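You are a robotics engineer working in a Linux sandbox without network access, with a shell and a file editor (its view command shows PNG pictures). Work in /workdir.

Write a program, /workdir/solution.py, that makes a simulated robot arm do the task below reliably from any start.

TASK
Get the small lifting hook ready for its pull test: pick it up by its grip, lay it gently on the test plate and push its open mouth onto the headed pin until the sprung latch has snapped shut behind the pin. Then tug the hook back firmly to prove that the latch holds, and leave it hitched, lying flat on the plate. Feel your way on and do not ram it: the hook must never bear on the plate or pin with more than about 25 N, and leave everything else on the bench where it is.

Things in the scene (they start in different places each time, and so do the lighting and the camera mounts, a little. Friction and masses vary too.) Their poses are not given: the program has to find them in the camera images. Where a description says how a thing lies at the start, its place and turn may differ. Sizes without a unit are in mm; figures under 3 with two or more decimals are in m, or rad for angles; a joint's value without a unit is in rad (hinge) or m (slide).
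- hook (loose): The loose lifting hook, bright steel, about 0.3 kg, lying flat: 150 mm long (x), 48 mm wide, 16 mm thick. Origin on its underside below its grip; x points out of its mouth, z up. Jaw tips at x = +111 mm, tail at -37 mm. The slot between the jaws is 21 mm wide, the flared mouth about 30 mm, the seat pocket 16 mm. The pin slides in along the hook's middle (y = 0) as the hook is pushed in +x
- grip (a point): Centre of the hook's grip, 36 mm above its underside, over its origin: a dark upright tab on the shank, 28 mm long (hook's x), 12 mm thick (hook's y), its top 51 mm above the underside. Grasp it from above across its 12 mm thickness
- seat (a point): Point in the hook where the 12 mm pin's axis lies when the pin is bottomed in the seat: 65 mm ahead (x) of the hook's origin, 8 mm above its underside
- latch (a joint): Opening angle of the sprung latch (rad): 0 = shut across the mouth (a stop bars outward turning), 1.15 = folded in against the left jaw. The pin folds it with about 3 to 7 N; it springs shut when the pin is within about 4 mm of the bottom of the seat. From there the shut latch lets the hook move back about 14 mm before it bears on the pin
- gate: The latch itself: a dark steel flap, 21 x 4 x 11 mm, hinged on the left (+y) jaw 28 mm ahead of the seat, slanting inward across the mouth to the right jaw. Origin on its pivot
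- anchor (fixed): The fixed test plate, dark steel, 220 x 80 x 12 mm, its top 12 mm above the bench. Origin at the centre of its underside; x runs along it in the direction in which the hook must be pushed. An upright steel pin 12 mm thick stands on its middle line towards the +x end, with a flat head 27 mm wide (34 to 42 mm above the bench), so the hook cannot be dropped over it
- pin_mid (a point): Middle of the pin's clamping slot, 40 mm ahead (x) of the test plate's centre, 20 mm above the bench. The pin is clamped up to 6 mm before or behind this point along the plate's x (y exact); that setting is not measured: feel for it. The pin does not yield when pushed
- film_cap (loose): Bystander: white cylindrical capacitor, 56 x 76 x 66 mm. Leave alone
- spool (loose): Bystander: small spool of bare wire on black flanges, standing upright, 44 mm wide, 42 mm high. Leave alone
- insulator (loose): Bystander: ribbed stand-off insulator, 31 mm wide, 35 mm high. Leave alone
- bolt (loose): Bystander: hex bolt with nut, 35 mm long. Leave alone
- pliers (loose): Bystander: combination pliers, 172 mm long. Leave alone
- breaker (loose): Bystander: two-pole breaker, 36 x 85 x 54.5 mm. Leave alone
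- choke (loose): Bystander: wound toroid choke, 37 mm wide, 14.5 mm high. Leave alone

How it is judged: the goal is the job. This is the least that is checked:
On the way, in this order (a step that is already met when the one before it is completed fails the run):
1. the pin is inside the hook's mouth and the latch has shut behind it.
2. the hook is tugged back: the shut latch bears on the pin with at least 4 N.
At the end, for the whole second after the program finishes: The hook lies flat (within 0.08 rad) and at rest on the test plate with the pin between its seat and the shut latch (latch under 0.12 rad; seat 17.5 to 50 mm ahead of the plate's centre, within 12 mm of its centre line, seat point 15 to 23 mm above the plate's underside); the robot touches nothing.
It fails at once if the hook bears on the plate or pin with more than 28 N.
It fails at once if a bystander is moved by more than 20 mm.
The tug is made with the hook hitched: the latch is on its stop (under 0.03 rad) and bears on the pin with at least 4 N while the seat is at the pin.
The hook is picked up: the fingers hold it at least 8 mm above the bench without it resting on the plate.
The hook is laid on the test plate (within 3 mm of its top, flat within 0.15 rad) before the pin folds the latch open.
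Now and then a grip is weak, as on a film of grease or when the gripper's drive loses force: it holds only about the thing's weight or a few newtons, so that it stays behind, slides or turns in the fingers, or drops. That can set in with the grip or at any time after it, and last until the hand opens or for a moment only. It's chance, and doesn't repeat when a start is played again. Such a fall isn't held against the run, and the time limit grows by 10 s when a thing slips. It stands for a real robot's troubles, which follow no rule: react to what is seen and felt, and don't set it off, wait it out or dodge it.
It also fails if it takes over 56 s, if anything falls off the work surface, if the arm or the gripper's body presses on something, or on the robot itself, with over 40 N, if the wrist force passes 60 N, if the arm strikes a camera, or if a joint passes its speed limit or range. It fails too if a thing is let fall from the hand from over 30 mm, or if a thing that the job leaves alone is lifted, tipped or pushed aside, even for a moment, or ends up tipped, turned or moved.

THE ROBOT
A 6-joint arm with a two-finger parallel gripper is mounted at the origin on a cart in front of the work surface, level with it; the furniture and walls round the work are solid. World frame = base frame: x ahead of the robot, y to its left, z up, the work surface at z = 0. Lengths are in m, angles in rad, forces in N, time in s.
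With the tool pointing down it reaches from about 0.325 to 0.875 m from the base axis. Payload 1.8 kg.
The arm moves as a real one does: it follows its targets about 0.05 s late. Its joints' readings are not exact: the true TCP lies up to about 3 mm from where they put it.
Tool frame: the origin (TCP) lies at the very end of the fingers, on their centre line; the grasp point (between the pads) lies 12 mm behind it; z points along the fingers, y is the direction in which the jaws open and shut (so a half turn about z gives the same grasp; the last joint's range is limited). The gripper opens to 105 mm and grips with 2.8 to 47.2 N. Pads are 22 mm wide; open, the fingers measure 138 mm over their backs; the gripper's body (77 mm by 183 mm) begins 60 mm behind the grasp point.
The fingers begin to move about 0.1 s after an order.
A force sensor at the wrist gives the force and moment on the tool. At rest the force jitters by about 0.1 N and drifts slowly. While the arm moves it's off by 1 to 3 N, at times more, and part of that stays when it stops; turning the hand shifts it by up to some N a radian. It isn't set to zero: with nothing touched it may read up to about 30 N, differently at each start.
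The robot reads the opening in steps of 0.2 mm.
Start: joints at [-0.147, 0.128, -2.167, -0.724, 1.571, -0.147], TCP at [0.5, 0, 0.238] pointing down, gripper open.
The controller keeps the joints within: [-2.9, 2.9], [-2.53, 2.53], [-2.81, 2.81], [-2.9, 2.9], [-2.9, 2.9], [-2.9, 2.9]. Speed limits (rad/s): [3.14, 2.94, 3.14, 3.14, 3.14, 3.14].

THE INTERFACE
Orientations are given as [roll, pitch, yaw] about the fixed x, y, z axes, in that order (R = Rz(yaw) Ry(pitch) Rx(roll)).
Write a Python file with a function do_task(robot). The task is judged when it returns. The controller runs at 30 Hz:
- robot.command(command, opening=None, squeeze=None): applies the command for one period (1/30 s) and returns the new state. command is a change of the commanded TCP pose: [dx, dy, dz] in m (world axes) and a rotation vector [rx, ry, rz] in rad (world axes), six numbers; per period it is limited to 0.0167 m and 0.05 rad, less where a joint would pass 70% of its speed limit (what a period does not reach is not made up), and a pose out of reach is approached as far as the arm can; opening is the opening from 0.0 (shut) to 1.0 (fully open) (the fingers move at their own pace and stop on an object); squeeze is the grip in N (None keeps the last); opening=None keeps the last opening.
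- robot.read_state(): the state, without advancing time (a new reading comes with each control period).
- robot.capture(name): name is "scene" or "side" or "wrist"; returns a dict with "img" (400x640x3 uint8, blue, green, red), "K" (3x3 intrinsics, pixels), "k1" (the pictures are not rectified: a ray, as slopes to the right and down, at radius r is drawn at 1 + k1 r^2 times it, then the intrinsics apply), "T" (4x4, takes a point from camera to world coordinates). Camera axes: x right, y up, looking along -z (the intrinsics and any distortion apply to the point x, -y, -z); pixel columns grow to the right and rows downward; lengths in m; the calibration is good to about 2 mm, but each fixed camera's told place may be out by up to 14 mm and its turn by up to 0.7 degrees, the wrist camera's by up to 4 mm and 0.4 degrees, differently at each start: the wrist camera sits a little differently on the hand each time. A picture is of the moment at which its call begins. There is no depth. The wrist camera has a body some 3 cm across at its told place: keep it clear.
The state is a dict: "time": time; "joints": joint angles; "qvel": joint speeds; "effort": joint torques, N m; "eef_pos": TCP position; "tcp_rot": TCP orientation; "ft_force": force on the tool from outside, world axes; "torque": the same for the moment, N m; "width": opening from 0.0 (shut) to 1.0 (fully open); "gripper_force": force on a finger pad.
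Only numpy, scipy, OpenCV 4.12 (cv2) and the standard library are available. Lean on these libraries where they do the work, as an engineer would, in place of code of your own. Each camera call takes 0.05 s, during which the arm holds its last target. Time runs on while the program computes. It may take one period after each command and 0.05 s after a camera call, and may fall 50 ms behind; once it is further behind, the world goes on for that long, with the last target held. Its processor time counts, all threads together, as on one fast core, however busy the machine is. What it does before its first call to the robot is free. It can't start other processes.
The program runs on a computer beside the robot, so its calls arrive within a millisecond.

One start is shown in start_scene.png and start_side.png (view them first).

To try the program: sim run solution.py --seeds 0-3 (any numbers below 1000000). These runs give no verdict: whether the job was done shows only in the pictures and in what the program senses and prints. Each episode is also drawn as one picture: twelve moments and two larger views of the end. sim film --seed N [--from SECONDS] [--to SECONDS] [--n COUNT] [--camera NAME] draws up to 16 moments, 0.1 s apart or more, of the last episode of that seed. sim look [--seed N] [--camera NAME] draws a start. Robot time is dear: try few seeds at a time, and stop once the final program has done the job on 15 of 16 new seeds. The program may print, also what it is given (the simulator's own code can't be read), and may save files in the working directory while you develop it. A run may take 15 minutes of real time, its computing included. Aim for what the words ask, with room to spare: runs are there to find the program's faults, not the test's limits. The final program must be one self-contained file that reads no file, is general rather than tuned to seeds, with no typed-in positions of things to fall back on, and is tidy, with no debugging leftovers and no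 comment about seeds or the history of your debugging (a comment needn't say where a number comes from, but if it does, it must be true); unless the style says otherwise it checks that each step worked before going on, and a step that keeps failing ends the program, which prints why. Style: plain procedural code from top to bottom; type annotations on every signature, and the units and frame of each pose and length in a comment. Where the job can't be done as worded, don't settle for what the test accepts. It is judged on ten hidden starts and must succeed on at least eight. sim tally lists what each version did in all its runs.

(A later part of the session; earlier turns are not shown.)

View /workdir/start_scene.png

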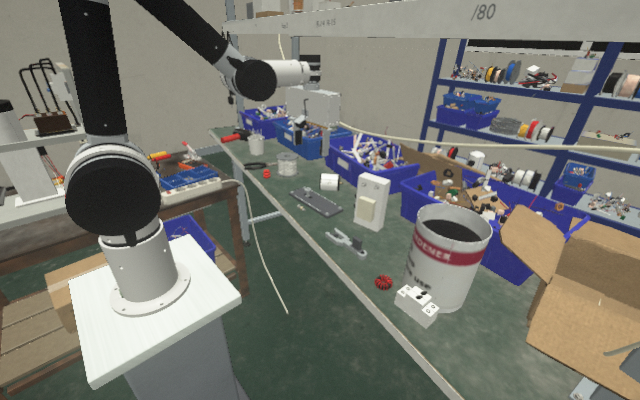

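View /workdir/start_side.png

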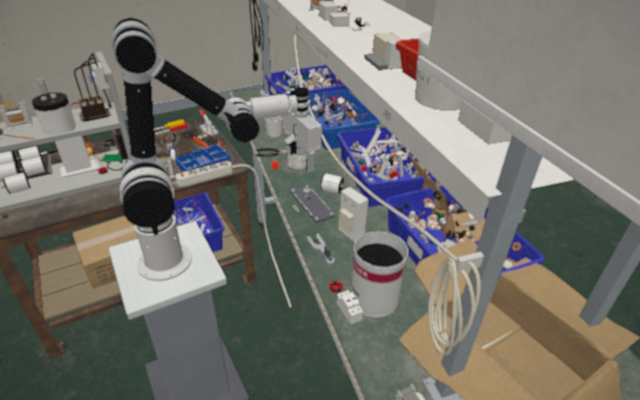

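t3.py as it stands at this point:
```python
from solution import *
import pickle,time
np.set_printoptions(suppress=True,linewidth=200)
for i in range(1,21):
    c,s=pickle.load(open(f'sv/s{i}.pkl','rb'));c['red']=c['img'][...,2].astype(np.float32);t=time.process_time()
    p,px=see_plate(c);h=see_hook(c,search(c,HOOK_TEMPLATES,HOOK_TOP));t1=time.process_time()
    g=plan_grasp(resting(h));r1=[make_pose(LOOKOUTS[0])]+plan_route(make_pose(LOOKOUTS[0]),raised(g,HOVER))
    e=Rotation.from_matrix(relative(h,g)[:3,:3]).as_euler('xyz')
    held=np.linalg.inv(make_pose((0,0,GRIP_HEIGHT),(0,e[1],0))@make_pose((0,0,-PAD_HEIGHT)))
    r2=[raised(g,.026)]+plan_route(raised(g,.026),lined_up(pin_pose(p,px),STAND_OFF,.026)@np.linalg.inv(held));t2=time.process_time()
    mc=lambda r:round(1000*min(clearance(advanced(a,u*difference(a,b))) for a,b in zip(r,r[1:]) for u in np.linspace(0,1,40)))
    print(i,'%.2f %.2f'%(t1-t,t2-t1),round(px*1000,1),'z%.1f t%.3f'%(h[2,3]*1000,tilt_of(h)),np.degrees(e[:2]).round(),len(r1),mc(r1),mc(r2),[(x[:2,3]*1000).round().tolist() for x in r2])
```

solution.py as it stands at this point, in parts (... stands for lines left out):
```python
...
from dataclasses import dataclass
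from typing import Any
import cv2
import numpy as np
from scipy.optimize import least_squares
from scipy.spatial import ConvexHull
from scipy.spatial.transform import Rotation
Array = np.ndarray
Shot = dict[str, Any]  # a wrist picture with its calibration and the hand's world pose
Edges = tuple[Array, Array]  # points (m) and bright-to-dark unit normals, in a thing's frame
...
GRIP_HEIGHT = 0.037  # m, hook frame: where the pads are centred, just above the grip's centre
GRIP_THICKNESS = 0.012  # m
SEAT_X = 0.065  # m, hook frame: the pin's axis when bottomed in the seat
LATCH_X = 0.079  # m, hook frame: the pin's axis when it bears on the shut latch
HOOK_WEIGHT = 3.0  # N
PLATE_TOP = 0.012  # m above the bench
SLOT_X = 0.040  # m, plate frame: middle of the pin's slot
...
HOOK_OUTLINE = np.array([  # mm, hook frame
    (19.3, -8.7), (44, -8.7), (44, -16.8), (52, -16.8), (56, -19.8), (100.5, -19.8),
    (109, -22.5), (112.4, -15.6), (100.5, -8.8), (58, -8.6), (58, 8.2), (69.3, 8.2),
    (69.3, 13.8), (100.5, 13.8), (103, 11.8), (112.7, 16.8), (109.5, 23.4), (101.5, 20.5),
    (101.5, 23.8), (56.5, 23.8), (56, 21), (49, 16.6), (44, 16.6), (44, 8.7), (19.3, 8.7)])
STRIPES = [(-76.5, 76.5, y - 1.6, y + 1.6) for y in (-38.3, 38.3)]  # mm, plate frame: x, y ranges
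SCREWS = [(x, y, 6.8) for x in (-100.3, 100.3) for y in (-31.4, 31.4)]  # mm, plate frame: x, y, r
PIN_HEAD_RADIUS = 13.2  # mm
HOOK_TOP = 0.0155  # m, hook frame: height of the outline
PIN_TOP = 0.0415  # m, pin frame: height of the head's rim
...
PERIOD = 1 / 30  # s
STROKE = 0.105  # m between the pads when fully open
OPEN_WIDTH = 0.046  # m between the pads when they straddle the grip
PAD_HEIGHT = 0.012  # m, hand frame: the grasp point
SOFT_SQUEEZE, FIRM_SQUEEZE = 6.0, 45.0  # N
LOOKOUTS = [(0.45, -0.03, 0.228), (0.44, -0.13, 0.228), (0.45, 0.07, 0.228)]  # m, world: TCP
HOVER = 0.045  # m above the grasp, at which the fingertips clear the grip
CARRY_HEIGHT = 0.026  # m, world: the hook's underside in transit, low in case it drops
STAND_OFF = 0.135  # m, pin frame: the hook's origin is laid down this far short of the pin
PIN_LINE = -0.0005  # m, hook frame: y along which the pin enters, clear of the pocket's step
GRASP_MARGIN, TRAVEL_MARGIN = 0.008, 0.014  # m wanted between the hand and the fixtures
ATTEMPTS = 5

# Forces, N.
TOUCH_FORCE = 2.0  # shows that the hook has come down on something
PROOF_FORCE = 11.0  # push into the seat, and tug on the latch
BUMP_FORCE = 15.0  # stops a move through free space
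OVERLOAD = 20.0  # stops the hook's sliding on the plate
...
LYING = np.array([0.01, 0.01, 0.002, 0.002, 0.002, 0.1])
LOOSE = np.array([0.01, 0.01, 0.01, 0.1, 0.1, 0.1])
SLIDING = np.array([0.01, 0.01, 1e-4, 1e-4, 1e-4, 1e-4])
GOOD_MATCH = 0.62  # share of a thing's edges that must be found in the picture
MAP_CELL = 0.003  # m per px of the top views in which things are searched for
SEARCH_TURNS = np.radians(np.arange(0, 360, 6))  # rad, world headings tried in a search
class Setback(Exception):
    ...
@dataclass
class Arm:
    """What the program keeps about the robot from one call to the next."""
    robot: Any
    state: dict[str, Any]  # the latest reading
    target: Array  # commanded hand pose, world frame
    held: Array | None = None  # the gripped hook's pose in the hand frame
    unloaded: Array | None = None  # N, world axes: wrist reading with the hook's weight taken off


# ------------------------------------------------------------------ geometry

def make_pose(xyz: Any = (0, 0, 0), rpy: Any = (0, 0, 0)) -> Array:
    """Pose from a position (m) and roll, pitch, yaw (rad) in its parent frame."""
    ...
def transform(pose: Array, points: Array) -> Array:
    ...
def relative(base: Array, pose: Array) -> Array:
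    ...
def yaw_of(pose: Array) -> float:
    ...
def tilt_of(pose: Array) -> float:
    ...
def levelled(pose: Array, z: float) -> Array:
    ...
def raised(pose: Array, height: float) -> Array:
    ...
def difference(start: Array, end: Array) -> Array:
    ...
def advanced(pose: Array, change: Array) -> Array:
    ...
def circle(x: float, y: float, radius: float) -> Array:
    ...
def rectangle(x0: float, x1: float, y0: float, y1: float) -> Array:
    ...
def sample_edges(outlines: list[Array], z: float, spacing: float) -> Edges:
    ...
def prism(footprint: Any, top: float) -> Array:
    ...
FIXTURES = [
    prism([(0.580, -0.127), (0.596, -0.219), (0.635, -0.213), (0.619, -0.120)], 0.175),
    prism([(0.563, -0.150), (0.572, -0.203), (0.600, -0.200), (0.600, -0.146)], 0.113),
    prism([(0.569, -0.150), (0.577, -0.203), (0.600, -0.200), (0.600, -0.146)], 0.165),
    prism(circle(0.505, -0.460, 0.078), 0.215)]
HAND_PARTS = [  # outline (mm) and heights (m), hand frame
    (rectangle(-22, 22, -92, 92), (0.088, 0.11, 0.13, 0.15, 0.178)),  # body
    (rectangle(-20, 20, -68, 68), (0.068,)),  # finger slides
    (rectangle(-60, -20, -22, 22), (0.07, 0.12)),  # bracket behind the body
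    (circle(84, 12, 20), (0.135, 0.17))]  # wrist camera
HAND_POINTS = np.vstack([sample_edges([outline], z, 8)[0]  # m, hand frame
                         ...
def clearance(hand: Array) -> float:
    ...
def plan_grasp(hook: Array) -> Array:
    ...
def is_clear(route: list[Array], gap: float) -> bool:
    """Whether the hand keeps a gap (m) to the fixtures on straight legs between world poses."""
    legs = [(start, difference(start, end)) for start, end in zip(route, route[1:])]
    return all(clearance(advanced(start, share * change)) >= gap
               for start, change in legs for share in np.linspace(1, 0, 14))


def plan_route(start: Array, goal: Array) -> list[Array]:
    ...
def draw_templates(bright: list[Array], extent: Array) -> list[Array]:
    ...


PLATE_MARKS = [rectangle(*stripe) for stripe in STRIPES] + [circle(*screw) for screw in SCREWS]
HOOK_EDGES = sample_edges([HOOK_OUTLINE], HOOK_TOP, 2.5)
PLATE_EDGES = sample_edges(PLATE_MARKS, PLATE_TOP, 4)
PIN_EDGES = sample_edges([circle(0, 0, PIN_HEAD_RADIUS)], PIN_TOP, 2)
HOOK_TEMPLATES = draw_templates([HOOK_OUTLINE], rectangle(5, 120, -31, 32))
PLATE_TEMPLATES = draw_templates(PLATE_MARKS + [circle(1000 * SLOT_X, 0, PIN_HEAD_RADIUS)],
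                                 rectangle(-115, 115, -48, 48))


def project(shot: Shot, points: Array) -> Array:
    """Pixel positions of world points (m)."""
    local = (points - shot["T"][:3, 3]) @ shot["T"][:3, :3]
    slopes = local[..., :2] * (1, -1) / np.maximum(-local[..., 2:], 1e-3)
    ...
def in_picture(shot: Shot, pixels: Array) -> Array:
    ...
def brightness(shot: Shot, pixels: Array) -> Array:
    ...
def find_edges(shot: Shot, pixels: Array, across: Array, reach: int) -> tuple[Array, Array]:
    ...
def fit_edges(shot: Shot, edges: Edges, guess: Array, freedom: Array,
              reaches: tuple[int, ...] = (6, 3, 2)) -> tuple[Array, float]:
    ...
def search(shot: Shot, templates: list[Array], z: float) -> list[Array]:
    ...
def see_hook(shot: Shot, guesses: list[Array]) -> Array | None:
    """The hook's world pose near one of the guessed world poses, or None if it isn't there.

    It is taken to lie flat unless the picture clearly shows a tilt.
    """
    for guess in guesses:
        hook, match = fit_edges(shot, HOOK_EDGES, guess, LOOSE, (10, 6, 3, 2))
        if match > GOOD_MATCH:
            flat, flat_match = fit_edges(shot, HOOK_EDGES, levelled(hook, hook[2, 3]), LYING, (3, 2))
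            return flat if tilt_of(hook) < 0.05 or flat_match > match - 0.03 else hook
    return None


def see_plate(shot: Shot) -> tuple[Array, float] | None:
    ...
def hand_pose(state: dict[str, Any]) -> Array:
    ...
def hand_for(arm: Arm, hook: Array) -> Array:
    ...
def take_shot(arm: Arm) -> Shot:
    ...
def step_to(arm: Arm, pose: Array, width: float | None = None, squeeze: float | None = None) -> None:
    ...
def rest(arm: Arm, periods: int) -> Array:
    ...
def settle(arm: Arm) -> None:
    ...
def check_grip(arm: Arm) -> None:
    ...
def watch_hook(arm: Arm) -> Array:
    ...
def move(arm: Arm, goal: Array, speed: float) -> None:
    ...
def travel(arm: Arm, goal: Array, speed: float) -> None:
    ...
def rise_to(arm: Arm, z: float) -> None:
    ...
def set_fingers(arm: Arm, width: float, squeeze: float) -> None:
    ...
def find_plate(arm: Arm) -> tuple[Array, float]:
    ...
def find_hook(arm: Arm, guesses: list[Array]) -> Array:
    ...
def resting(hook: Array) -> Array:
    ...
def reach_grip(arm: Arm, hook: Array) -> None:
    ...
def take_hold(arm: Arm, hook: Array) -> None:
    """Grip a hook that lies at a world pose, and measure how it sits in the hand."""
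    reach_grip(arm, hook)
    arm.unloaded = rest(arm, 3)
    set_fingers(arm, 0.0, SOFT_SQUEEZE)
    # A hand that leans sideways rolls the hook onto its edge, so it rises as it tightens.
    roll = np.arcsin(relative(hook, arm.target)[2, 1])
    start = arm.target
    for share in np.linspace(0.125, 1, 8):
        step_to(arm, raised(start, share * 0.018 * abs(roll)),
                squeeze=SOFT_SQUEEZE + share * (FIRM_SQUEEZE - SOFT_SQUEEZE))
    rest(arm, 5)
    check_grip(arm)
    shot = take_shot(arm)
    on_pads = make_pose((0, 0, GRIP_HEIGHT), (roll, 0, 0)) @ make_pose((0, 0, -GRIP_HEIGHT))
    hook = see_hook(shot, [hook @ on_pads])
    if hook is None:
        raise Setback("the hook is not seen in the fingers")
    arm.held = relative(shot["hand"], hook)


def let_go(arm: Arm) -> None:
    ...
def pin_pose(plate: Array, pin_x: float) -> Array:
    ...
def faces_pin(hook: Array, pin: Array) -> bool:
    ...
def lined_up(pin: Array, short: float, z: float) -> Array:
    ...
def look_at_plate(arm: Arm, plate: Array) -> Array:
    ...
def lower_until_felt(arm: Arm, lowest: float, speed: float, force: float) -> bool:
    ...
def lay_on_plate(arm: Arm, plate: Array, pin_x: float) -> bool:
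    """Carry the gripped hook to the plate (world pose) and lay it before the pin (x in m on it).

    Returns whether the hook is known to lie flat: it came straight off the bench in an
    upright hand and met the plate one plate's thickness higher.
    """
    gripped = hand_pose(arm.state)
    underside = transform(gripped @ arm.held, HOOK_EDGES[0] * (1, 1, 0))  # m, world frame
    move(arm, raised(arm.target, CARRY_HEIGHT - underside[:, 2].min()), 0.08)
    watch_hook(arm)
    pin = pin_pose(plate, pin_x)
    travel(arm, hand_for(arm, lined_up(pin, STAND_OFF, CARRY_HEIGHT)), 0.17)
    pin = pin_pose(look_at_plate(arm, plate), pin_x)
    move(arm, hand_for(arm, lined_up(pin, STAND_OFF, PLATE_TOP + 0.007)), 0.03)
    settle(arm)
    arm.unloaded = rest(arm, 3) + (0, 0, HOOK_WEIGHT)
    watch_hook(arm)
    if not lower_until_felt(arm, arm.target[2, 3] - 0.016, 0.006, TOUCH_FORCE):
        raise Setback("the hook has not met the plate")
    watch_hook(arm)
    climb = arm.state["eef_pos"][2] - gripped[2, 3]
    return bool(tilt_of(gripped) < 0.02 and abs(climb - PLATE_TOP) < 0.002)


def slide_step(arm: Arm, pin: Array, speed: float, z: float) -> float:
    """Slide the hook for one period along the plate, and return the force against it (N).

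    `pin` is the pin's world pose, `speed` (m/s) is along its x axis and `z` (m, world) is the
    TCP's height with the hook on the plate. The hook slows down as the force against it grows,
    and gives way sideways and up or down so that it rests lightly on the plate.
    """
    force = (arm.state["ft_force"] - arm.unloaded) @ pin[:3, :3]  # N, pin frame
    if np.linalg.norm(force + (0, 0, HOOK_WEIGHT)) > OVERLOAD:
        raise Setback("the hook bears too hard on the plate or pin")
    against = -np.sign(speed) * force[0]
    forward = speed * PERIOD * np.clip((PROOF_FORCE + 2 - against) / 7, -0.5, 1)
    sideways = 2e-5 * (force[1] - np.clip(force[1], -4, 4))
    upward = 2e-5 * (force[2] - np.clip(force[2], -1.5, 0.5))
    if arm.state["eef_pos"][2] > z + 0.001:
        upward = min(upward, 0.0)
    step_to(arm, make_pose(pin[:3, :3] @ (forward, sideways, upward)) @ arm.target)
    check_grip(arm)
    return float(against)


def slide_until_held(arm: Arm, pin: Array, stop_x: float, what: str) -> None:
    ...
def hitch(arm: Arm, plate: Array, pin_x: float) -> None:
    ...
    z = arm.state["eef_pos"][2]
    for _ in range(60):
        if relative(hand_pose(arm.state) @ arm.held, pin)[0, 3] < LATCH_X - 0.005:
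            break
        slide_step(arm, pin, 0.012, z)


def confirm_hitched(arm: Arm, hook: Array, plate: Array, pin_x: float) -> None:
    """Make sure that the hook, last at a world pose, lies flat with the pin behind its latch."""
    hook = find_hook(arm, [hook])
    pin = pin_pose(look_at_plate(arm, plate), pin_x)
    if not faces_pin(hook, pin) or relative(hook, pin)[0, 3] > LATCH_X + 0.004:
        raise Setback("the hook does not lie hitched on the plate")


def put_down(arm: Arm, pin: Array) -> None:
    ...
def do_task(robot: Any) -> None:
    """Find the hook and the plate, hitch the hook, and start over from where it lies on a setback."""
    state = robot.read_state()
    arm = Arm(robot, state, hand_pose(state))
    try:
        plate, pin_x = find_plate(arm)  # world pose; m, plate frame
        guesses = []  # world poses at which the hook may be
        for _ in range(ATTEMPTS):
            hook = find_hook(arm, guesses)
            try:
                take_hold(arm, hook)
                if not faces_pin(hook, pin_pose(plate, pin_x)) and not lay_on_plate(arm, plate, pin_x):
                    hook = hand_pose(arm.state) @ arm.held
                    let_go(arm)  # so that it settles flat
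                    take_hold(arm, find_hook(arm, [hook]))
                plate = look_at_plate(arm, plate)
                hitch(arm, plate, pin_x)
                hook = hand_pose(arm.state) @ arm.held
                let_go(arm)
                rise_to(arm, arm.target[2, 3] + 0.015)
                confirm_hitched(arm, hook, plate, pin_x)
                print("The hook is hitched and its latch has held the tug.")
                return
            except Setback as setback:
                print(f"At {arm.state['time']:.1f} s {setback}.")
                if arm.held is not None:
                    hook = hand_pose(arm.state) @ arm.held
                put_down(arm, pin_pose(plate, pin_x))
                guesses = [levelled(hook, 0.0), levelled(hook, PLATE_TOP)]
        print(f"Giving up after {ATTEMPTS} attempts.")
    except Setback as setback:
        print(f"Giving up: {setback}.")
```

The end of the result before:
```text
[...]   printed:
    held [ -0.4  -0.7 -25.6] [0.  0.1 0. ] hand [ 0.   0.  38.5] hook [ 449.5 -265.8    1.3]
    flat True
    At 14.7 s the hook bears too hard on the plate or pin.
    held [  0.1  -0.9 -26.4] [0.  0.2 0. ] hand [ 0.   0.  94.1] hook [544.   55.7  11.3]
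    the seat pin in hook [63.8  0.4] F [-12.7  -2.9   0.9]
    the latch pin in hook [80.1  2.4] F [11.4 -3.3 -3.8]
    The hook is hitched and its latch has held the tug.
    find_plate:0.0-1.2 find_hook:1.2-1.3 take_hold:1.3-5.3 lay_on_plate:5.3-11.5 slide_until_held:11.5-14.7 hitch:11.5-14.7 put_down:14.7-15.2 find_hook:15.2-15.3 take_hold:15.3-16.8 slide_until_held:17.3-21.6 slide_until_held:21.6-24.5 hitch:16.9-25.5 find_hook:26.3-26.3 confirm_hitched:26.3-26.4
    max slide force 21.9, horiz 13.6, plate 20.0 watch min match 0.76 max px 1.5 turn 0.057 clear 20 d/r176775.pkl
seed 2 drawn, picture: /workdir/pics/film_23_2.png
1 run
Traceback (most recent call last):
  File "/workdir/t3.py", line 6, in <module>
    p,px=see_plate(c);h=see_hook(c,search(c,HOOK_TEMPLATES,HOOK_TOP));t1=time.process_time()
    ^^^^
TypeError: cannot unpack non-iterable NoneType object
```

```bash
cd /workdir; cat > lg.py <<'E'
import pickle,sys,numpy as np
np.set_printoptions(linewidth=200,suppress=True,precision=1)
L,F,S=pickle.load(open(sys.argv[1],'rb'));a,b,k=float(sys.argv[2]),float(sys.argv[3]),int(sys.argv[4])
for r in L[(L[:,0]>a)&(L[:,0]<b)][::k]:print('%.2f'%r[0],'tgt %.1f %.1f %.2f'%tuple(r[1:4]*1000),'err %.1f %.1f %.2f'%tuple((r[4:7]-r[1:4])*1000),'rot %.1f %.1f'%((r[7]%6.28319-3.14159)*1000,r[8]*1000),'F',r[10:13],'w %.1f g %.0f'%(r[13],r[14]))
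E
python3 lg.py d/r176775.pkl 9.5 15 2; python3 lg.py d/r176775.pkl 15.5 26 4
python3 - <<'E'
from solution import *
import pickle
c,s=pickle.load(open(f'sv/s18.pkl','rb'));c['red']=c['img'][...,2].astype(np.float32)
for g in search(c,PLATE_TEMPLATES,PLATE_TOP):
    p,m=fit_edges(c,PLATE_EDGES,g,LYING);q,n=fit_edges(c, PIN_EDGES, p @ make_pose((SLOT_X, 0, 0)), SLIDING, (7, 3, 2));print(g[:2,3],np.degrees(yaw_of(g)),m,n,np.degrees(yaw_of(p)))
E
```

```text
9.53 tgt 542.9 17.7 44.63 err -0.3 1.3 -0.56 rot 3.3 -4.7 F [-0.4 -0.  -4.1] w 11.7 g 45
9.59 tgt 542.9 17.7 44.63 err -0.1 0.8 -0.45 rot 2.8 -4.6 F [-0.4  0.1 -4.1] w 11.7 g 45
9.66 tgt 542.9 17.7 44.63 err -0.0 0.4 -0.39 rot 2.5 -4.6 F [-0.   0.2 -3.8] w 11.7 g 45
9.78 tgt 542.9 17.7 44.63 err 0.1 0.1 -0.29 rot 2.0 -4.5 F [ 0.1  0.1 -3.2] w 11.7 g 45
9.84 tgt 542.9 17.7 44.63 err 0.1 -0.0 -0.26 rot 1.9 -4.5 F [-0.1 -0.  -3.1] w 11.7 g 45
9.91 tgt 542.9 17.7 44.63 err 0.1 -0.1 -0.23 rot 1.7 -4.5 F [-0.2  0.  -3.1] w 11.7 g 45
9.97 tgt 542.9 17.7 44.23 err 0.3 -0.1 0.37 rot 0.8 -4.4 F [ 0.2 -0.1 -3.1] w 11.7 g 45
10.04 tgt 542.9 17.7 43.83 err 0.6 -0.1 1.02 rot -0.5 -4.2 F [-0.2  0.4 -2.9] w 11.7 g 45
10.11 tgt 542.9 17.7 43.43 err 0.9 -0.2 1.67 rot -1.7 -4.0 F [-0.   0.1 -3.3] w 11.7 g 45
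10.18 tgt 542.9 17.7 43.03 err 1.1 -0.2 2.31 rot -2.9 -3.9 F [ 0.   0.4 -3.2] w 11.7 g 45
10.24 tgt 542.9 17.7 42.63 err 1.4 -0.2 2.93 rot -4.0 -3.7 F [-0.  0. -3.] w 11.7 g 45
10.31 tgt 542.9 17.7 42.23 err 1.5 -0.2 3.17 rot -4.5 -3.7 F [ 0.1  0.1 -3.1] w 11.7 g 45
10.38 tgt 542.9 17.7 41.83 err 1.2 -0.2 2.65 rot -3.5 -3.8 F [-0.3  0.1 -3. ] w 11.7 g 45
10.44 tgt 542.9 17.7 41.43 err 0.9 -0.2 1.96 rot -2.1 -4.0 F [ 0.1  0.1 -3.1] w 11.7 g 45
10.51 tgt 542.9 17.7 41.03 err 0.6 -0.1 1.40 rot -1.0 -4.1 F [ 0.1  0.2 -3.1] w 11.7 g 45
10.57 tgt 542.9 17.7 40.63 err 0.4 -0.1 1.09 rot -0.4 -4.2 F [ 0.2  0.1 -3.3] w 11.7 g 45
10.64 tgt 542.9 17.7 40.23 err 0.3 -0.1 0.93 rot -0.1 -4.3 F [ 0.1  0.1 -3.2] w 11.7 g 45
10.71 tgt 542.9 17.7 39.83 err 0.3 -0.1 0.89 rot -0.0 -4.2 F [ 0.3  0.3 -3.2] w 11.7 g 45
10.78 tgt 542.9 17.7 39.43 err 0.3 -0.1 0.86 rot 0.1 -4.3 F [ 0.1  0.3 -3.1] w 11.7 g 45
10.84 tgt 542.9 17.7 39.03 err 0.2 0.1 0.84 rot 0.0 -5.0 F [-0.  -0.2 -3.2] w 11.7 g 45
10.91 tgt 542.9 17.7 38.63 err 0.2 0.1 0.79 rot 0.2 -5.0 F [ 0.1 -0.1 -3.1] w 11.7 g 45
10.97 tgt 542.9 17.7 38.23 err 0.5 0.0 0.93 rot -0.4 -5.0 F [ 0.2  0.  -2.8] w 11.7 g 45
11.04 tgt 542.9 17.7 37.83 err 1.0 0.0 1.17 rot -1.3 -4.9 F [ 0.2  0.2 -2.9] w 11.7 g 45
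11.11 tgt 542.9 17.7 37.43 err 0.9 -0.0 1.17 rot -1.3 -4.9 F [-0.2  0.2 -2.9] w 11.7 g 45
11.18 tgt 542.9 17.7 37.03 err 0.9 0.0 1.12 rot -1.1 -4.9 F [-0.   0.1 -3.1] w 11.7 g 45
11.24 tgt 542.9 17.7 36.63 err 0.8 0.0 1.09 rot -1.0 -4.9 F [-0.  -0.  -2.9] w 11.7 g 45
11.31 tgt 542.9 17.7 36.23 err 0.8 0.0 1.07 rot -0.9 -4.9 F [ 0.  -0.  -2.7] w 11.7 g 45
11.38 tgt 542.9 17.7 35.83 err 0.7 0.0 1.03 rot -0.8 -4.9 F [-0.  -0.1 -3.1] w 11.7 g 45
11.54 tgt 542.9 17.7 35.43 err 1.0 -0.0 1.24 rot -2.2 -4.7 F [-0.7  0.1  1.3] w 11.7 g 45
11.61 tgt 542.9 18.8 35.44 err 1.0 -1.1 1.22 rot -2.1 -4.7 F [-0.8  0.3  1.3] w 11.7 g 45
11.68 tgt 542.8 20.0 35.47 err 1.1 -2.3 1.20 rot -2.2 -4.7 F [-0.7 -0.1  0.9] w 11.7 g 45
11.74 tgt 542.8 21.1 35.50 err 1.1 -3.4 1.18 rot -2.2 -4.7 F [-0.  -0.1  0.6] w 11.7 g 45
11.86 tgt 542.8 22.2 35.50 err 1.1 -3.9 1.17 rot -2.1 -4.6 F [ 0.1 -0.9  0.6] w 11.7 g 45
11.93 tgt 542.7 23.4 35.50 err 1.1 -3.6 1.18 rot -2.1 -4.7 F [ 0.2 -0.9  0.6] w 11.7 g 45
11.99 tgt 542.7 24.5 35.51 err 1.1 -2.7 1.18 rot -2.1 -4.7 F [-0.1 -0.6  0.8] w 11.7 g 45
12.06 tgt 542.7 25.6 35.52 err 1.0 -1.8 1.16 rot -2.1 -4.7 F [ 0.  -0.6  0.2] w 11.7 g 45
12.18 tgt 542.6 26.8 35.52 err 0.9 -0.4 1.14 rot -2.1 -4.6 F [ 0.2 -0.4  0.3] w 11.7 g 45
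12.24 tgt 542.6 27.9 35.52 err 0.9 -0.6 1.16 rot -2.1 -4.7 F [ 0.3 -0.8  0.2] w 11.7 g 45
12.31 tgt 542.5 29.0 35.52 err 0.9 -0.4 1.17 rot -2.1 -4.6 F [ 0.3 -0.7  0.4] w 11.7 g 45
12.38 tgt 542.5 30.2 35.52 err 0.9 -0.3 1.17 rot -2.1 -4.7 F [ 0.1 -0.4  0.4] w 11.7 g 45
12.49 tgt 542.5 31.3 35.52 err 0.8 0.3 1.16 rot -2.1 -4.7 F [ 0.2 -1.   0.4] w 11.7 g 45
12.56 tgt 542.4 32.4 35.52 err 0.8 -0.2 1.15 rot -2.0 -4.7 F [ 0.  -0.8  0.5] w 11.7 g 45
12.62 tgt 542.4 33.5 35.52 err 0.8 -0.2 1.15 rot -2.0 -4.7 F [ 0.  -0.9  0.6] w 11.7 g 45
12.69 tgt 542.4 34.7 35.52 err 0.7 -0.2 1.16 rot -2.0 -4.7 F [ 0.  -0.8  0.7] w 11.7 g 45
12.81 tgt 542.3 35.8 35.53 err 0.7 0.3 1.14 rot -2.0 -4.6 F [-0.5 -0.2  0.4] w 11.7 g 45
12.88 tgt 542.3 36.9 35.54 err 1.0 -0.2 1.28 rot -2.5 -4.2 F [ 0.1 -0.  -2.9] w 11.7 g 45
12.94 tgt 542.3 38.1 35.47 err 0.9 -0.3 1.21 rot -1.7 -4.3 F [ 0.1 -0.2 -1.2] w 11.7 g 45
13.01 tgt 542.2 39.2 35.44 err 0.9 -0.2 1.25 rot -1.7 -4.3 F [ 0.1 -0.1 -1.9] w 11.7 g 45
13.12 tgt 542.2 40.3 35.42 err 0.9 0.2 1.27 rot -1.6 -4.3 F [ 0.1 -0.1 -1.2] w 11.7 g 45
13.19 tgt 542.2 41.5 35.42 err 0.9 -0.3 1.27 rot -1.5 -4.3 F [ 0.1 -0.7 -1.5] w 11.7 g 45
13.26 tgt 542.1 42.6 35.42 err 0.9 -0.3 1.27 rot -1.4 -4.3 F [ 0.1  0.1 -1. ] w 11.7 g 45
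13.32 tgt 542.1 43.7 35.42 err 0.8 -0.3 1.26 rot -1.3 -4.3 F [ 0.1 -0.2 -1.1] w 11.7 g 45
13.44 tgt 542.1 44.9 35.42 err 0.8 0.2 1.24 rot -1.3 -4.3 F [ 0.  -0.5 -1. ] w 11.7 g 45
13.51 tgt 542.0 46.0 35.42 err 0.8 -0.3 1.26 rot -1.3 -4.3 F [ 0.1 -0.3 -0.9] w 11.7 g 45
13.57 tgt 542.0 47.1 35.42 err 0.8 -0.3 1.26 rot -1.2 -4.3 F [-0.1 -0.5 -1.3] w 11.7 g 45
13.64 tgt 542.0 48.3 35.42 err 0.7 -0.3 1.26 rot -1.1 -4.3 F [ 0.2 -0.4 -1.2] w 11.7 g 45
13.76 tgt 541.9 49.4 35.42 err 0.7 0.2 1.26 rot -1.0 -4.3 F [ 0.1 -0.5 -1.4] w 11.7 g 45
13.82 tgt 541.9 50.5 35.42 err 0.7 -0.3 1.26 rot -1.0 -4.3 F [ 0.1 -0.8 -1.7] w 11.7 g 45
13.89 tgt 541.9 51.7 35.42 err 0.8 -0.4 1.25 rot -1.3 -4.2 F [-0.3 -1.   2.8] w 11.7 g 45
13.96 tgt 541.8 52.8 35.46 err 1.1 -0.4 1.22 rot -1.7 -4.2 F [ 0.2 -0.6  2.6] w 11.7 g 45
14.07 tgt 541.8 53.9 35.56 err 1.0 0.1 1.12 rot -1.7 -4.2 F [ 0.2 -0.9  2. ] w 11.7 g 45
14.14 tgt 541.8 55.1 35.62 err 0.9 -0.3 1.06 rot -1.7 -4.2 F [ 0.3 -0.8  2.1] w 11.7 g 45
14.21 tgt 541.7 56.2 35.68 err 0.9 -0.4 0.99 rot -1.6 -4.2 F [ 0.  -0.9  2.7] w 11.7 g 45
14.28 tgt 541.7 57.3 35.75 err 0.7 -1.1 0.90 rot -1.2 -1.8 F [-0.8 -5.8  6.5] w 11.7 g 45
14.39 tgt 541.7 58.5 35.97 err 0.6 -1.0 0.67 rot -1.2 -1.7 F [-1.4 -6.2  7.2] w 11.7 g 45
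14.46 tgt 541.6 59.6 36.23 err 0.8 -1.6 0.41 rot -0.8 -1.6 F [-2.5 -6.8  9.6] w 11.7 g 45
14.53 tgt 541.6 60.6 36.59 err 0.9 -1.7 0.05 rot -0.5 -1.6 F [-3.1 -7.4 10.6] w 11.7 g 45
14.59 tgt 541.6 61.5 36.99 err 0.9 -1.8 -0.36 rot -0.2 -1.0 F [-3.3 -7.7 12.9] w 11.7 g 45
14.71 tgt 541.5 62.4 37.46 err 0.9 -1.5 -0.83 rot 0.1 -1.0 F [-3.6 -7.6 15.1] w 11.7 g 45
14.78 tgt 541.5 63.3 38.02 err 0.9 -1.9 -1.40 rot 0.3 -1.0 F [-5.4 -6.9 16.7] w 11.7 g 45
14.84 tgt 542.4 61.1 36.61 err 0.3 0.3 0.01 rot 0.5 -1.3 F [-8.3 -4.9 15.6] w 11.7 g 45
14.91 tgt 542.4 61.1 36.61 err 0.0 0.5 -0.36 rot 1.7 -2.0 F [-0.5  1.3  0.4] w 13.9 g 0
14.97 tgt 542.4 61.1 36.61 err -0.4 0.5 -0.72 rot 3.6 -2.0 F [ 0.  -0.2  0.4] w 23.5 g 0
15.53 tgt 543.3 57.9 36.84 err -0.9 3.5 -0.85 rot 3.5 -2.1 F [-0.2  0.2  0.7] w 46.0 g 0
15.66 tgt 544.0 55.7 37.00 err -0.4 2.8 -0.68 rot 2.7 -2.1 F [0.1 0.1 0.8] w 46.0 g 0
15.79 tgt 544.0 55.7 37.00 err -0.1 1.2 -0.38 rot 2.1 -2.1 F [-0.1  0.2  1. ] w 46.0 g 0
15.93 tgt 544.0 55.7 37.00 err 0.5 0.6 0.64 rot 0.2 -2.5 F [0.1 0.3 1. ] w 46.0 g 0
16.06 tgt 544.0 55.7 37.00 err 0.6 0.2 0.95 rot -0.4 -2.5 F [-0.2  0.   0. ] w 46.0 g 0
16.19 tgt 544.0 55.7 37.00 err 0.7 0.1 0.94 rot -0.4 -2.5 F [-0.1  0.  -0.1] w 28.5 g 0
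16.32 tgt 544.0 55.7 37.00 err 0.6 0.0 0.92 rot -0.3 -2.5 F [-0.2 -0.2  0.5] w 11.9 g 6
16.46 tgt 544.0 55.7 37.00 err 0.6 0.0 0.92 rot -0.3 -2.5 F [-0.4  0.1 -1. ] w 11.9 g 21
16.59 tgt 544.0 55.7 37.00 err 0.6 0.0 0.93 rot -0.4 -2.5 F [ 0.2 -0.1 -1. ] w 11.7 g 40
16.73 tgt 544.0 55.7 37.00 err 0.6 0.0 0.91 rot -0.3 -2.5 F [ 0.  -0.1 -1.1] w 11.7 g 45
16.96 tgt 544.0 55.6 37.00 err 0.7 0.0 0.93 rot -0.4 -2.5 F [-0.1  0.1 -1.1] w 11.7 g 45
17.14 tgt 542.6 55.6 37.00 err 2.1 0.3 0.93 rot -0.3 -3.4 F [-0.   0.1 -2.8] w 11.7 g 45
17.32 tgt 541.2 55.5 37.00 err 1.8 -0.3 0.92 rot 0.9 -4.8 F [ 0.2  0.2 -2.8] w 11.7 g 45
17.46 tgt 541.1 57.2 36.93 err 1.2 -2.1 1.00 rot 0.3 -4.7 F [ 0.  -0.2 -3.3] w 11.7 g 45
17.59 tgt 541.1 59.5 36.78 err 1.2 -4.3 1.19 rot -0.1 -4.6 F [ 0.2 -0.3 -4.3] w 11.7 g 45
17.77 tgt 541.0 61.7 36.60 err 1.0 -4.0 1.47 rot -0.7 -4.0 F [-2.7 -6.  -3.2] w 11.7 g 45
17.91 tgt 540.9 64.0 36.48 err 0.7 -3.3 1.56 rot -0.6 -4.1 F [-4.1 -5.4 -2.6] w 11.7 g 45
18.09 tgt 540.9 66.2 36.38 err 0.5 -3.1 1.63 rot -0.4 -4.2 F [-4.1 -4.6 -3. ] w 11.7 g 45
18.23 tgt 540.8 68.5 36.27 err 0.3 -2.9 1.75 rot -0.5 -4.3 F [-4.1 -3.7 -3.1] w 11.7 g 45
18.41 tgt 540.7 70.8 36.13 err 0.0 -2.8 1.89 rot -0.4 -4.3 F [-3.8 -2.8 -3.2] w 11.7 g 45
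18.54 tgt 540.6 73.0 35.98 err -0.3 -2.1 2.03 rot -0.4 -4.4 F [-3.7 -2.3 -3.9] w 11.7 g 45
18.73 tgt 540.6 75.3 35.79 err -0.6 -0.9 2.22 rot -0.5 -4.6 F [-2.7 -2.2 -3.3] w 11.7 g 45
18.86 tgt 540.5 77.6 35.77 err -0.3 -0.5 2.13 rot -2.4 -5.0 F [-3.3 -2.7  4.4] w 11.7 g 45
19.04 tgt 540.4 79.7 36.09 err 0.8 -0.3 1.81 rot -3.9 -5.1 F [-3.2 -2.3  1.9] w 11.7 g 45
19.18 tgt 540.4 81.5 36.21 err 1.0 0.1 1.70 rot -4.5 -5.2 F [-3.4 -0.9  1.2] w 11.7 g 45
19.36 tgt 540.3 82.6 36.27 err 1.2 0.1 1.66 rot -4.5 -5.2 F [-3.6 -0.6  3.4] w 11.7 g 45
19.49 tgt 540.3 83.4 36.50 err 1.4 0.1 1.39 rot -3.9 -5.2 F [-3.8 -0.6  6. ] w 11.7 g 45
19.68 tgt 540.3 84.2 36.94 err 1.4 0.1 0.96 rot -3.7 -5.6 F [-3.9 -0.   7.7] w 11.7 g 45
19.81 tgt 540.3 85.0 37.46 err 1.6 0.1 0.44 rot -3.4 -6.3 F [-0.6 -1.6  5. ] w 11.7 g 45
19.99 tgt 540.2 85.8 37.82 err 1.7 -0.1 0.08 rot -3.1 -6.3 F [-0.1 -2.   5.6] w 11.7 g 45
20.12 tgt 540.2 86.6 38.25 err 1.7 -0.2 -0.36 rot -2.8 -6.2 F [-0.  -2.3  6.9] w 11.7 g 45
20.31 tgt 540.2 87.4 38.79 err 1.7 -0.2 -0.90 rot -2.5 -6.2 F [-0.2 -2.7  9.4] w 11.7 g 45
20.44 tgt 540.2 88.2 39.51 err 1.6 -0.3 -1.62 rot -1.8 -6.2 F [ 0.6 -2.2  8.5] w 11.7 g 45
20.62 tgt 540.1 89.0 40.04 err 1.3 -1.0 -2.14 rot 0.1 -5.9 F [ 2.1 -5.   4. ] w 11.7 g 45
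20.76 tgt 540.1 89.8 40.31 err 1.1 -1.6 -2.39 rot 0.9 -4.6 F [ 2.8 -9.7  2.7] w 11.7 g 45
20.94 tgt 540.1 90.1 40.48 err 1.0 -2.0 -2.56 rot 1.4 -4.4 F [ 2.7 -9.9  2.2] w 11.7 g 45
21.07 tgt 540.1 90.5 40.61 err 0.9 -2.3 -2.70 rot 1.9 -4.4 F [ 2.9 -9.7  1.8] w 11.7 g 45
21.26 tgt 540.1 90.9 40.71 err 0.8 -2.7 -2.80 rot 2.2 -3.3 F [  2.8 -12.4   1.6] w 11.7 g 45
21.39 tgt 540.1 90.9 40.79 err 0.7 -2.7 -2.85 rot 2.3 -2.8 F [  3.  -12.9   0.9] w 11.7 g 45
21.62 tgt 540.1 90.9 40.83 err 0.7 -2.7 -2.88 rot 2.4 -2.8 F [  3.1 -12.6   0.8] w 11.7 g 45
21.76 tgt 540.2 88.6 40.85 err 0.7 -0.4 -2.85 rot 2.4 -2.8 F [  3.  -12.   -0.2] w 11.7 g 45
21.94 tgt 540.2 86.4 40.85 err 0.6 1.9 -2.80 rot 2.3 -2.9 F [  2.8 -11.6  -0.4] w 11.7 g 45
22.07 tgt 540.3 84.1 40.85 err 0.5 4.1 -2.79 rot 2.3 -3.4 F [ 2.2 -7.7 -1.7] w 11.7 g 45
22.26 tgt 540.4 81.8 40.79 err 0.7 4.9 -2.43 rot 2.5 -6.0 F [-0.2 -0.3 -4.4] w 11.7 g 45
22.39 tgt 540.4 79.6 40.61 err 2.2 3.2 0.09 rot -1.6 -5.9 F [-0.2 -0.4 -3.6] w 11.7 g 45
22.57 tgt 540.5 77.4 40.42 err 1.0 0.6 0.56 rot 0.2 -5.9 F [-0.  -0.4 -4.1] w 11.7 g 45
22.71 tgt 540.5 76.3 40.22 err 0.4 0.3 0.45 rot 1.5 -5.9 F [-0.2 -0.1 -4. ] w 11.7 g 45
22.89 tgt 540.6 75.4 40.02 err 0.0 0.0 0.38 rot 2.5 -6.0 F [-0.2 -0.4 -4. ] w 11.7 g 45
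23.02 tgt 540.6 74.6 39.80 err -0.1 0.2 0.47 rot 2.9 -6.0 F [-0.2 -0.1 -3.9] w 11.7 g 45
23.21 tgt 540.6 73.8 39.59 err 0.6 0.0 1.36 rot -0.6 -5.9 F [-0.  -0.  -4.1] w 11.7 g 45
23.34 tgt 540.6 73.0 39.39 err 0.8 0.2 1.76 rot -1.7 -6.0 F [ 0.2  0.7 -4. ] w 11.7 g 45
23.52 tgt 540.6 72.2 39.18 err 1.2 0.6 2.32 rot -3.4 -6.4 F [ 1.   4.3 -4.4] w 11.7 g 45
23.66 tgt 540.7 71.5 38.95 err 1.5 1.1 2.77 rot -4.5 -6.7 F [ 1.8  7.7 -4.8] w 11.7 g 45
23.84 tgt 540.7 70.9 38.69 err 1.8 1.4 3.30 rot -5.8 -6.9 F [ 2.4  9.4 -4.9] w 11.7 g 45
23.98 tgt 540.7 70.5 38.41 err 1.9 1.8 3.68 rot -6.3 -6.8 F [ 2.2  9.1 -5.2] w 11.7 g 45
24.16 tgt 540.7 70.0 38.12 err 2.3 1.9 4.29 rot -7.8 -7.2 F [ 2.9 12.3 -4.8] w 11.7 g 45
24.29 tgt 540.7 69.8 37.83 err 2.4 2.1 4.67 rot -8.4 -7.5 F [ 2.7 12.1 -5.2] w 11.7 g 45
24.48 tgt 540.7 69.7 37.54 err 2.6 2.0 4.97 rot -9.3 -7.5 F [ 3.  11.5 -3.8] w 11.7 g 45
24.66 tgt 540.7 70.8 37.37 err 2.7 0.8 4.95 rot -9.5 -7.5 F [ 2.9 11.1 -2.4] w 11.7 g 45
24.79 tgt 540.6 72.4 37.27 err 2.7 -0.8 4.94 rot -9.4 -7.4 F [ 3.6 10.3 -2.7] w 11.7 g 45
24.93 tgt 540.6 74.0 37.19 err 2.7 -2.4 4.81 rot -9.0 -7.3 F [ 3.2  9.5 -2.3] w 11.7 g 45
25.06 tgt 540.5 75.6 37.10 err 2.6 -4.1 4.68 rot -8.6 -7.2 F [ 2.8  8.6 -2.6] w 11.7 g 45
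25.19 tgt 540.5 77.2 37.01 err 2.5 -5.4 4.49 rot -8.0 -6.6 F [ 2.6  4.  -3.9] w 11.7 g 45
25.32 tgt 540.5 78.8 36.84 err 1.8 -5.9 3.74 rot -6.0 -3.8 F [-0.3 -0.7 -4.5] w 11.7 g 45
25.46 tgt 540.4 80.4 36.62 err 0.5 -3.6 1.92 rot -2.3 -3.9 F [-0.3 -0.3 -4.2] w 11.7 g 45
25.59 tgt 540.4 81.6 36.46 err -0.1 -1.7 1.41 rot -1.4 -3.8 F [-0.  -2.   8.7] w 11.7 g 45
25.73 tgt 540.4 81.6 36.46 err -0.5 -1.0 1.02 rot -0.4 -4.0 F [-0.5 -0.2 -0.6] w 23.5 g 0
25.86 tgt 540.4 81.6 36.46 err -0.7 -0.6 0.70 rot 0.2 -4.1 F [ 0.2 -0.4 -0.1] w 43.3 g 0
25.99 tgt 540.4 81.6 36.46 err -0.3 -0.4 0.71 rot -0.3 -4.0 F [ 0.  -0.5 -0.3] w 45.8 g 0
[0.57358866 0.15088108] 78.0 0.5508474576271186 0.0 81.02955196819624
[0.57358866 0.15088108] 84.0 0.5466101694915254 0.0 81.02599908430378
[0.43558866 0.22288108] 0.0 0.3432203389830508 0.375 -0.08486693478179437
[0.57958866 0.22888108] -90.00000000000001 0.12608695652173912 0.0 -92.46165461320417
[0.45058866 0.24388108] -102.00000000000003 0.4067796610169492 0.0 -101.3210832282538
[0.41458866 0.16588108] 96.00000000000001 0.0 0.0 96.00000000000001
[0.58258866 0.22588108] -96.00000000000001 0.2754237288135593 1.0 -98.30265535254927
[0.28258866 0.36388108] 180.0 0.0 0.0 180.0
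```

```bash
cd /workdir; python3 - <<'E'
s=open('solution.py').read()
s=s.replace('''PLATE_TEMPLATES = draw_templates(PLATE_MARKS + [circle(1000 * SLOT_X, 0, PIN_HEAD_RADIUS)],
                                 rectangle(-115, 115, -48, 48))''','''PLATE_TEMPLATES = draw_templates(PLATE_MARKS, rectangle(-115, 115, -48, 48))''')
s=s.replace("return flat if tilt_of(hook) < 0.05 or flat_match > match - 0.03 else hook","return levelled(flat, flat[2, 3]) if tilt_of(hook) < 0.05 or flat_match > match - 0.03 else hook")
s=s.replace("np.linspace(1, 0, 14)","np.linspace(1, 0, 24)")
a=s.index('def slide_step');b=s.index('def confirm_hitched')
s=s[:a]+'''def pin_in_hook(arm: Arm, pin: Array) -> float:
    """The x (m, hook frame) of the axis of the pin (world pose), from the hand's measured pose."""
    return float(relative(hand_pose(arm.state) @ arm.held, pin)[0, 3])


def slide_step(arm: Arm, pin: Array, speed: float, z: float) -> float:
    """Slide the hook for one period along the plate, and return the force against it (N).

    `pin` is the pin's world pose, `speed` (m/s) is along its x axis and `z` (m, world) is the
    height to keep the TCP at. The hook slows down as the force against it grows, and gives
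    way to forces from the side and from below.
    """
    force = (arm.state["ft_force"] - arm.free_force) @ pin[:3, :3]  # N, pin frame
    if np.linalg.norm(force) > OVERLOAD:
        raise Setback("the hook bears too hard on the plate or pin")
    against = -np.sign(speed) * force[0]
    forward = speed * PERIOD * np.clip((PROOF_FORCE + 2 - against) / 7, -0.5, 1)
    sideways = 2e-5 * (force[1] - np.clip(force[1], -4, 4))
    sag = z - arm.state["eef_pos"][2]
    upward = 0.08 * (sag - np.clip(sag, -0.0004, 0.0004)) + 4e-5 * max(force[2] - 5, 0)
    target = make_pose(pin[:3, :3] @ (forward, sideways, upward)) @ arm.target
    target[2, 3] = np.clip(target[2, 3], z - 0.0015, z + 0.001)  # sticking joints would wind it up
    step_to(arm, target)
    check_grip(arm)
    return float(against)


def slide_until_held(arm: Arm, pin: Array, z: float, stop_x: float, what: str) -> None:
    """Slide the hook, the TCP at world height z (m), until `what` bears on the pin (world pose).

    The proof force must be reached with the pin's axis at `stop_x` (m, hook frame).
    """
    sense = 1 if stop_x == SEAT_X else -1
    pressed = 0  # periods in a row at the proof force
    for period in range(360):
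        to_go = sense * (pin_in_hook(arm, pin) - stop_x)  # m
        if to_go < -0.009:
            raise Setback(f"{what} has not stopped the hook")
        against = slide_step(arm, pin, sense * np.interp(to_go, (0.004, 0.009), (0.006, 0.017)), z)
        pressed = pressed + 1 if against > PROOF_FORCE - 1 else 0
        if period % 8 == 7:
            watch_hook(arm)
        if pressed >= 8:
            if abs(relative(watch_hook(arm), pin)[0, 3] - stop_x) > 0.005:
                raise Setback(f"the hook has jammed before {what} met the pin")
            return
    raise Setback(f"{what} has not come to bear on the pin")


def hitch(arm: Arm, pin: Array) -> None:
    """Push the hook home on the pin (world pose), tug it, and rest it on the plate, slack."""
    z = arm.state["eef_pos"][2] + SKIM  # m, world: the TCP's height while sliding
    hook = arm.target @ arm.held
    aimed = hand_for(arm, lined_up(pin, relative(hook, pin)[0, 3], hook[2, 3]))
    move(arm, raised(aimed, z - aimed[2, 3]), 0.01)
    slide_until_held(arm, pin, z, SEAT_X, "the seat")
    slide_until_held(arm, pin, z, LATCH_X, "the latch")
    slack_x = pin_in_hook(arm, pin) - 0.005  # m, hook frame
    for _ in range(60):
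        if pin_in_hook(arm, pin) < slack_x:
            break
        slide_step(arm, pin, 0.012, z)
    lower_until_felt(arm, z - SKIM - 0.003, 0.006, TOUCH_FORCE)


'''+s[b:]
s=s.replace("hitch(arm, plate, pin_x)\n","hitch(arm, pin_pose(plate, pin_x))\n")
s=s.replace("unloaded: Array | None = None  # N, world axes: wrist reading with the hook's weight taken off","free_force: Array | None = None  # N, world axes: wrist reading with the hook hanging free")
s=s.replace("arm.unloaded = rest(arm, 3) + (0, 0, HOOK_WEIGHT)","arm.free_force = rest(arm, 3)").replace("arm.unloaded = rest(arm, 3)","arm.free_force = rest(arm, 3) - (0, 0, HOOK_WEIGHT)")
s=s.replace("PIN_LINE =","SKIM = 0.0012  # m above the plate while sliding: the stiff arm would grind the hook into it\nPIN_LINE =")
open('solution.py','w').write(s)
w=open('wrap.txt').read().replace('unloaded','free_force').replace("print(a[3],'pin","print(a[4],'pin").replace("L[m,10:13]+[0,0,3.3]","L[m,10:13]").replace("L[m,12].max()+3.3)","L[m,12].max())")
w=w.replace("        if len(F):","        if m.any():print('z rise %.1f..%.1f'%((L[m,6][20:]-L[m,6][0]).min()*1000,(L[m,6]-L[m,6][0]).max()*1000),end=' ')\n        if len(F):")
open('wrap.txt','w').write(w)
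E
OMP_NUM_THREADS=1 python3 t3.py | cut -c1-60; cat solution.py wrap.txt > dev.py; sim run dev.py --seeds 13; sim run dev.py --seeds 10
```

```text
1 1.04 0.22 42.3 z-2.1 t0.000 [0. 0.] 2 27 14 [[490.0, -256.
2 0.97 0.14 40.1 z1.5 t0.000 [0. 0.] 2 35 15 [[449.0, -266.0
3 1.13 0.17 34.2 z0.4 t0.000 [-6.  0.] 2 14 15 [[479.0, -213
4 1.19 0.10 40.8 z-4.5 t0.000 [0. 0.] 2 45 14 [[442.0, -232.
5 1.35 0.36 34.8 z-1.6 t0.000 [0. 0.] 2 20 17 [[457.0, -276.
6 1.20 0.32 39.3 z-0.3 t0.000 [0. 0.] 2 33 12 [[477.0, -283.
7 1.21 0.25 40.3 z-0.9 t0.000 [0. 0.] 2 18 16 [[469.0, -170.
8 1.12 0.15 44.5 z-0.6 t0.000 [0. 0.] 2 27 15 [[464.0, -162.
9 0.96 0.08 42.4 z-0.7 t0.000 [-6.  0.] 2 13 13 [[476.0, -16
10 0.67 0.15 35.5 z-3.5 t0.000 [-10.  20.] 2 9 9 [[456.0, -3
11 0.72 0.10 37.2 z0.4 t0.000 [0. 0.] 2 20 14 [[466.0, -216.
12 1.29 0.14 37.5 z0.3 t0.000 [-6.  0.] 2 13 11 [[472.0, -14
13 1.27 0.26 34.6 z0.1 t0.000 [-22.   0.] 2 17 7 [[506.0, -1
14 1.29 0.35 43.7 z-2.1 t0.000 [-6.  0.] 2 11 8 [[484.0, -22
15 1.34 0.19 34.7 z0.1 t0.000 [0. 0.] 2 20 15 [[463.0, -187.
16 1.24 0.23 40.9 z-1.3 t0.000 [-22.   0.] 2 17 8 [[506.0, -
17 1.21 0.33 36.7 z2.2 t0.000 [0. 0.] 2 44 16 [[438.0, -272.
18 1.31 0.12 45.3 z1.3 t0.000 [0. 0.] 2 24 14 [[452.0, -155.
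19 1.43 0.18 37.6 z-1.9 t0.000 [-6.  0.] 2 13 12 [[480.0, -1
20 1.24 0.21 38.1 z-0.4 t0.000 [0. 0.] 2 16 15 [[485.0, -306
seed 13: ran (33.92 s, 0.48 s of it while the program computed)
  peaks (forces smoothed over 0.04 s; joint_speed as a share of its limit): {'wrist_N': 13.45, 'joint_speed': 0.46}
  printed:
    At 5.9 s the hook is not seen in the fingers.
    At 7.9 s the hook is not seen in the fingers.
    At 10.3 s the hook is not seen in the fingers.
    held [  2.3  -2.2 -21.8] [ 0.3 -4.   0.1] hand [-26.   -0.   48.2] hook [ 512.7 -153.9    2. ]
    flat False
    held [  0.1  -2.3 -24.6] [0.  0.1 0.1] hand [ 0.  -0.  83.8] hook [573.4  17.8  13.6]
    the seat pin in hook [63.7  0.4] F [-12.6   1.3   1.7]
    the latch pin in hook [79.  -0.3] F [12.4 -3.8 -1. ]
    The hook is hitched and its latch has held the tug.
    find_plate:0.0-1.4 find_hook:1.4-1.5 take_hold:1.5-5.9 put_down:5.9-6.4 find_hook:6.4-6.5 take_hold:6.5-8.0 put_down:8.0-8.5 find_hook:8.5-8.5 take_hold:8.5-10.4 put_down:10.4-10.9 find_hook:10.9-10.9 take_hold:10.9-12.7 lay_on_plate:12.7-17.2 find_hook:17.7-17.7 take_hold:17.7-19.4 slide_until_held:20.1-27.2 slide_until_held:27.2-30.1 hitch:19.5-31.7 find_hook:32.4-32.5 confirm_hitched:32.4-32.5
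    max slide force 16.0, horiz 13.1, plate 15.8 z rise -1.0..11.7 watch min match 0.76 max px 1.5 turn 0.057 clear 7 d/r179499.pkl
seed 13 drawn, picture: /workdir/pics/film_24_13.png
1 run
seed 10: ran (29.84 s, 0.28 s of it while the program computed)
  peaks (forces smoothed over 0.04 s; joint_speed as a share of its limit): {'wrist_N': 12.37, 'joint_speed': 0.34}
  printed:
    held [ 14.    2.8 -21.2] [  1.  -21.2   0.1] hand [-12.   20.   37.3] hook [ 458.4 -321.2   -2.8]
    flat False
    held [ -0.2   2.4 -27. ] [-0.1  0.2  0.2] hand [ 0.  0. 85.] hook [536.7 -29.7  10.5]
    the seat pin in hook [63.7  0.4] F [-11.    0.3   1.6]
    the latch pin in hook [79.4  1.5] F [11.4 -2.9 -1.6]
    The hook is hitched and its latch has held the tug.
    find_plate:0.0-1.2 find_hook:1.2-1.3 take_hold:1.3-5.6 lay_on_plate:5.6-12.1 find_hook:12.5-12.6 take_hold:12.6-16.2 slide_until_held:16.6-23.4 slide_until_held:23.4-26.3 hitch:16.3-27.6 find_hook:28.4-28.4 confirm_hitched:28.4-28.5
    max slide force 11.9, horiz 11.8, plate 8.7 z rise -2.1..9.9 watch min match 0.74 max px 1.2 turn 0.043 clear 8 d/r180930.pkl
seed 10 drawn, picture: /workdir/pics/film_25_10.png
1 run
```

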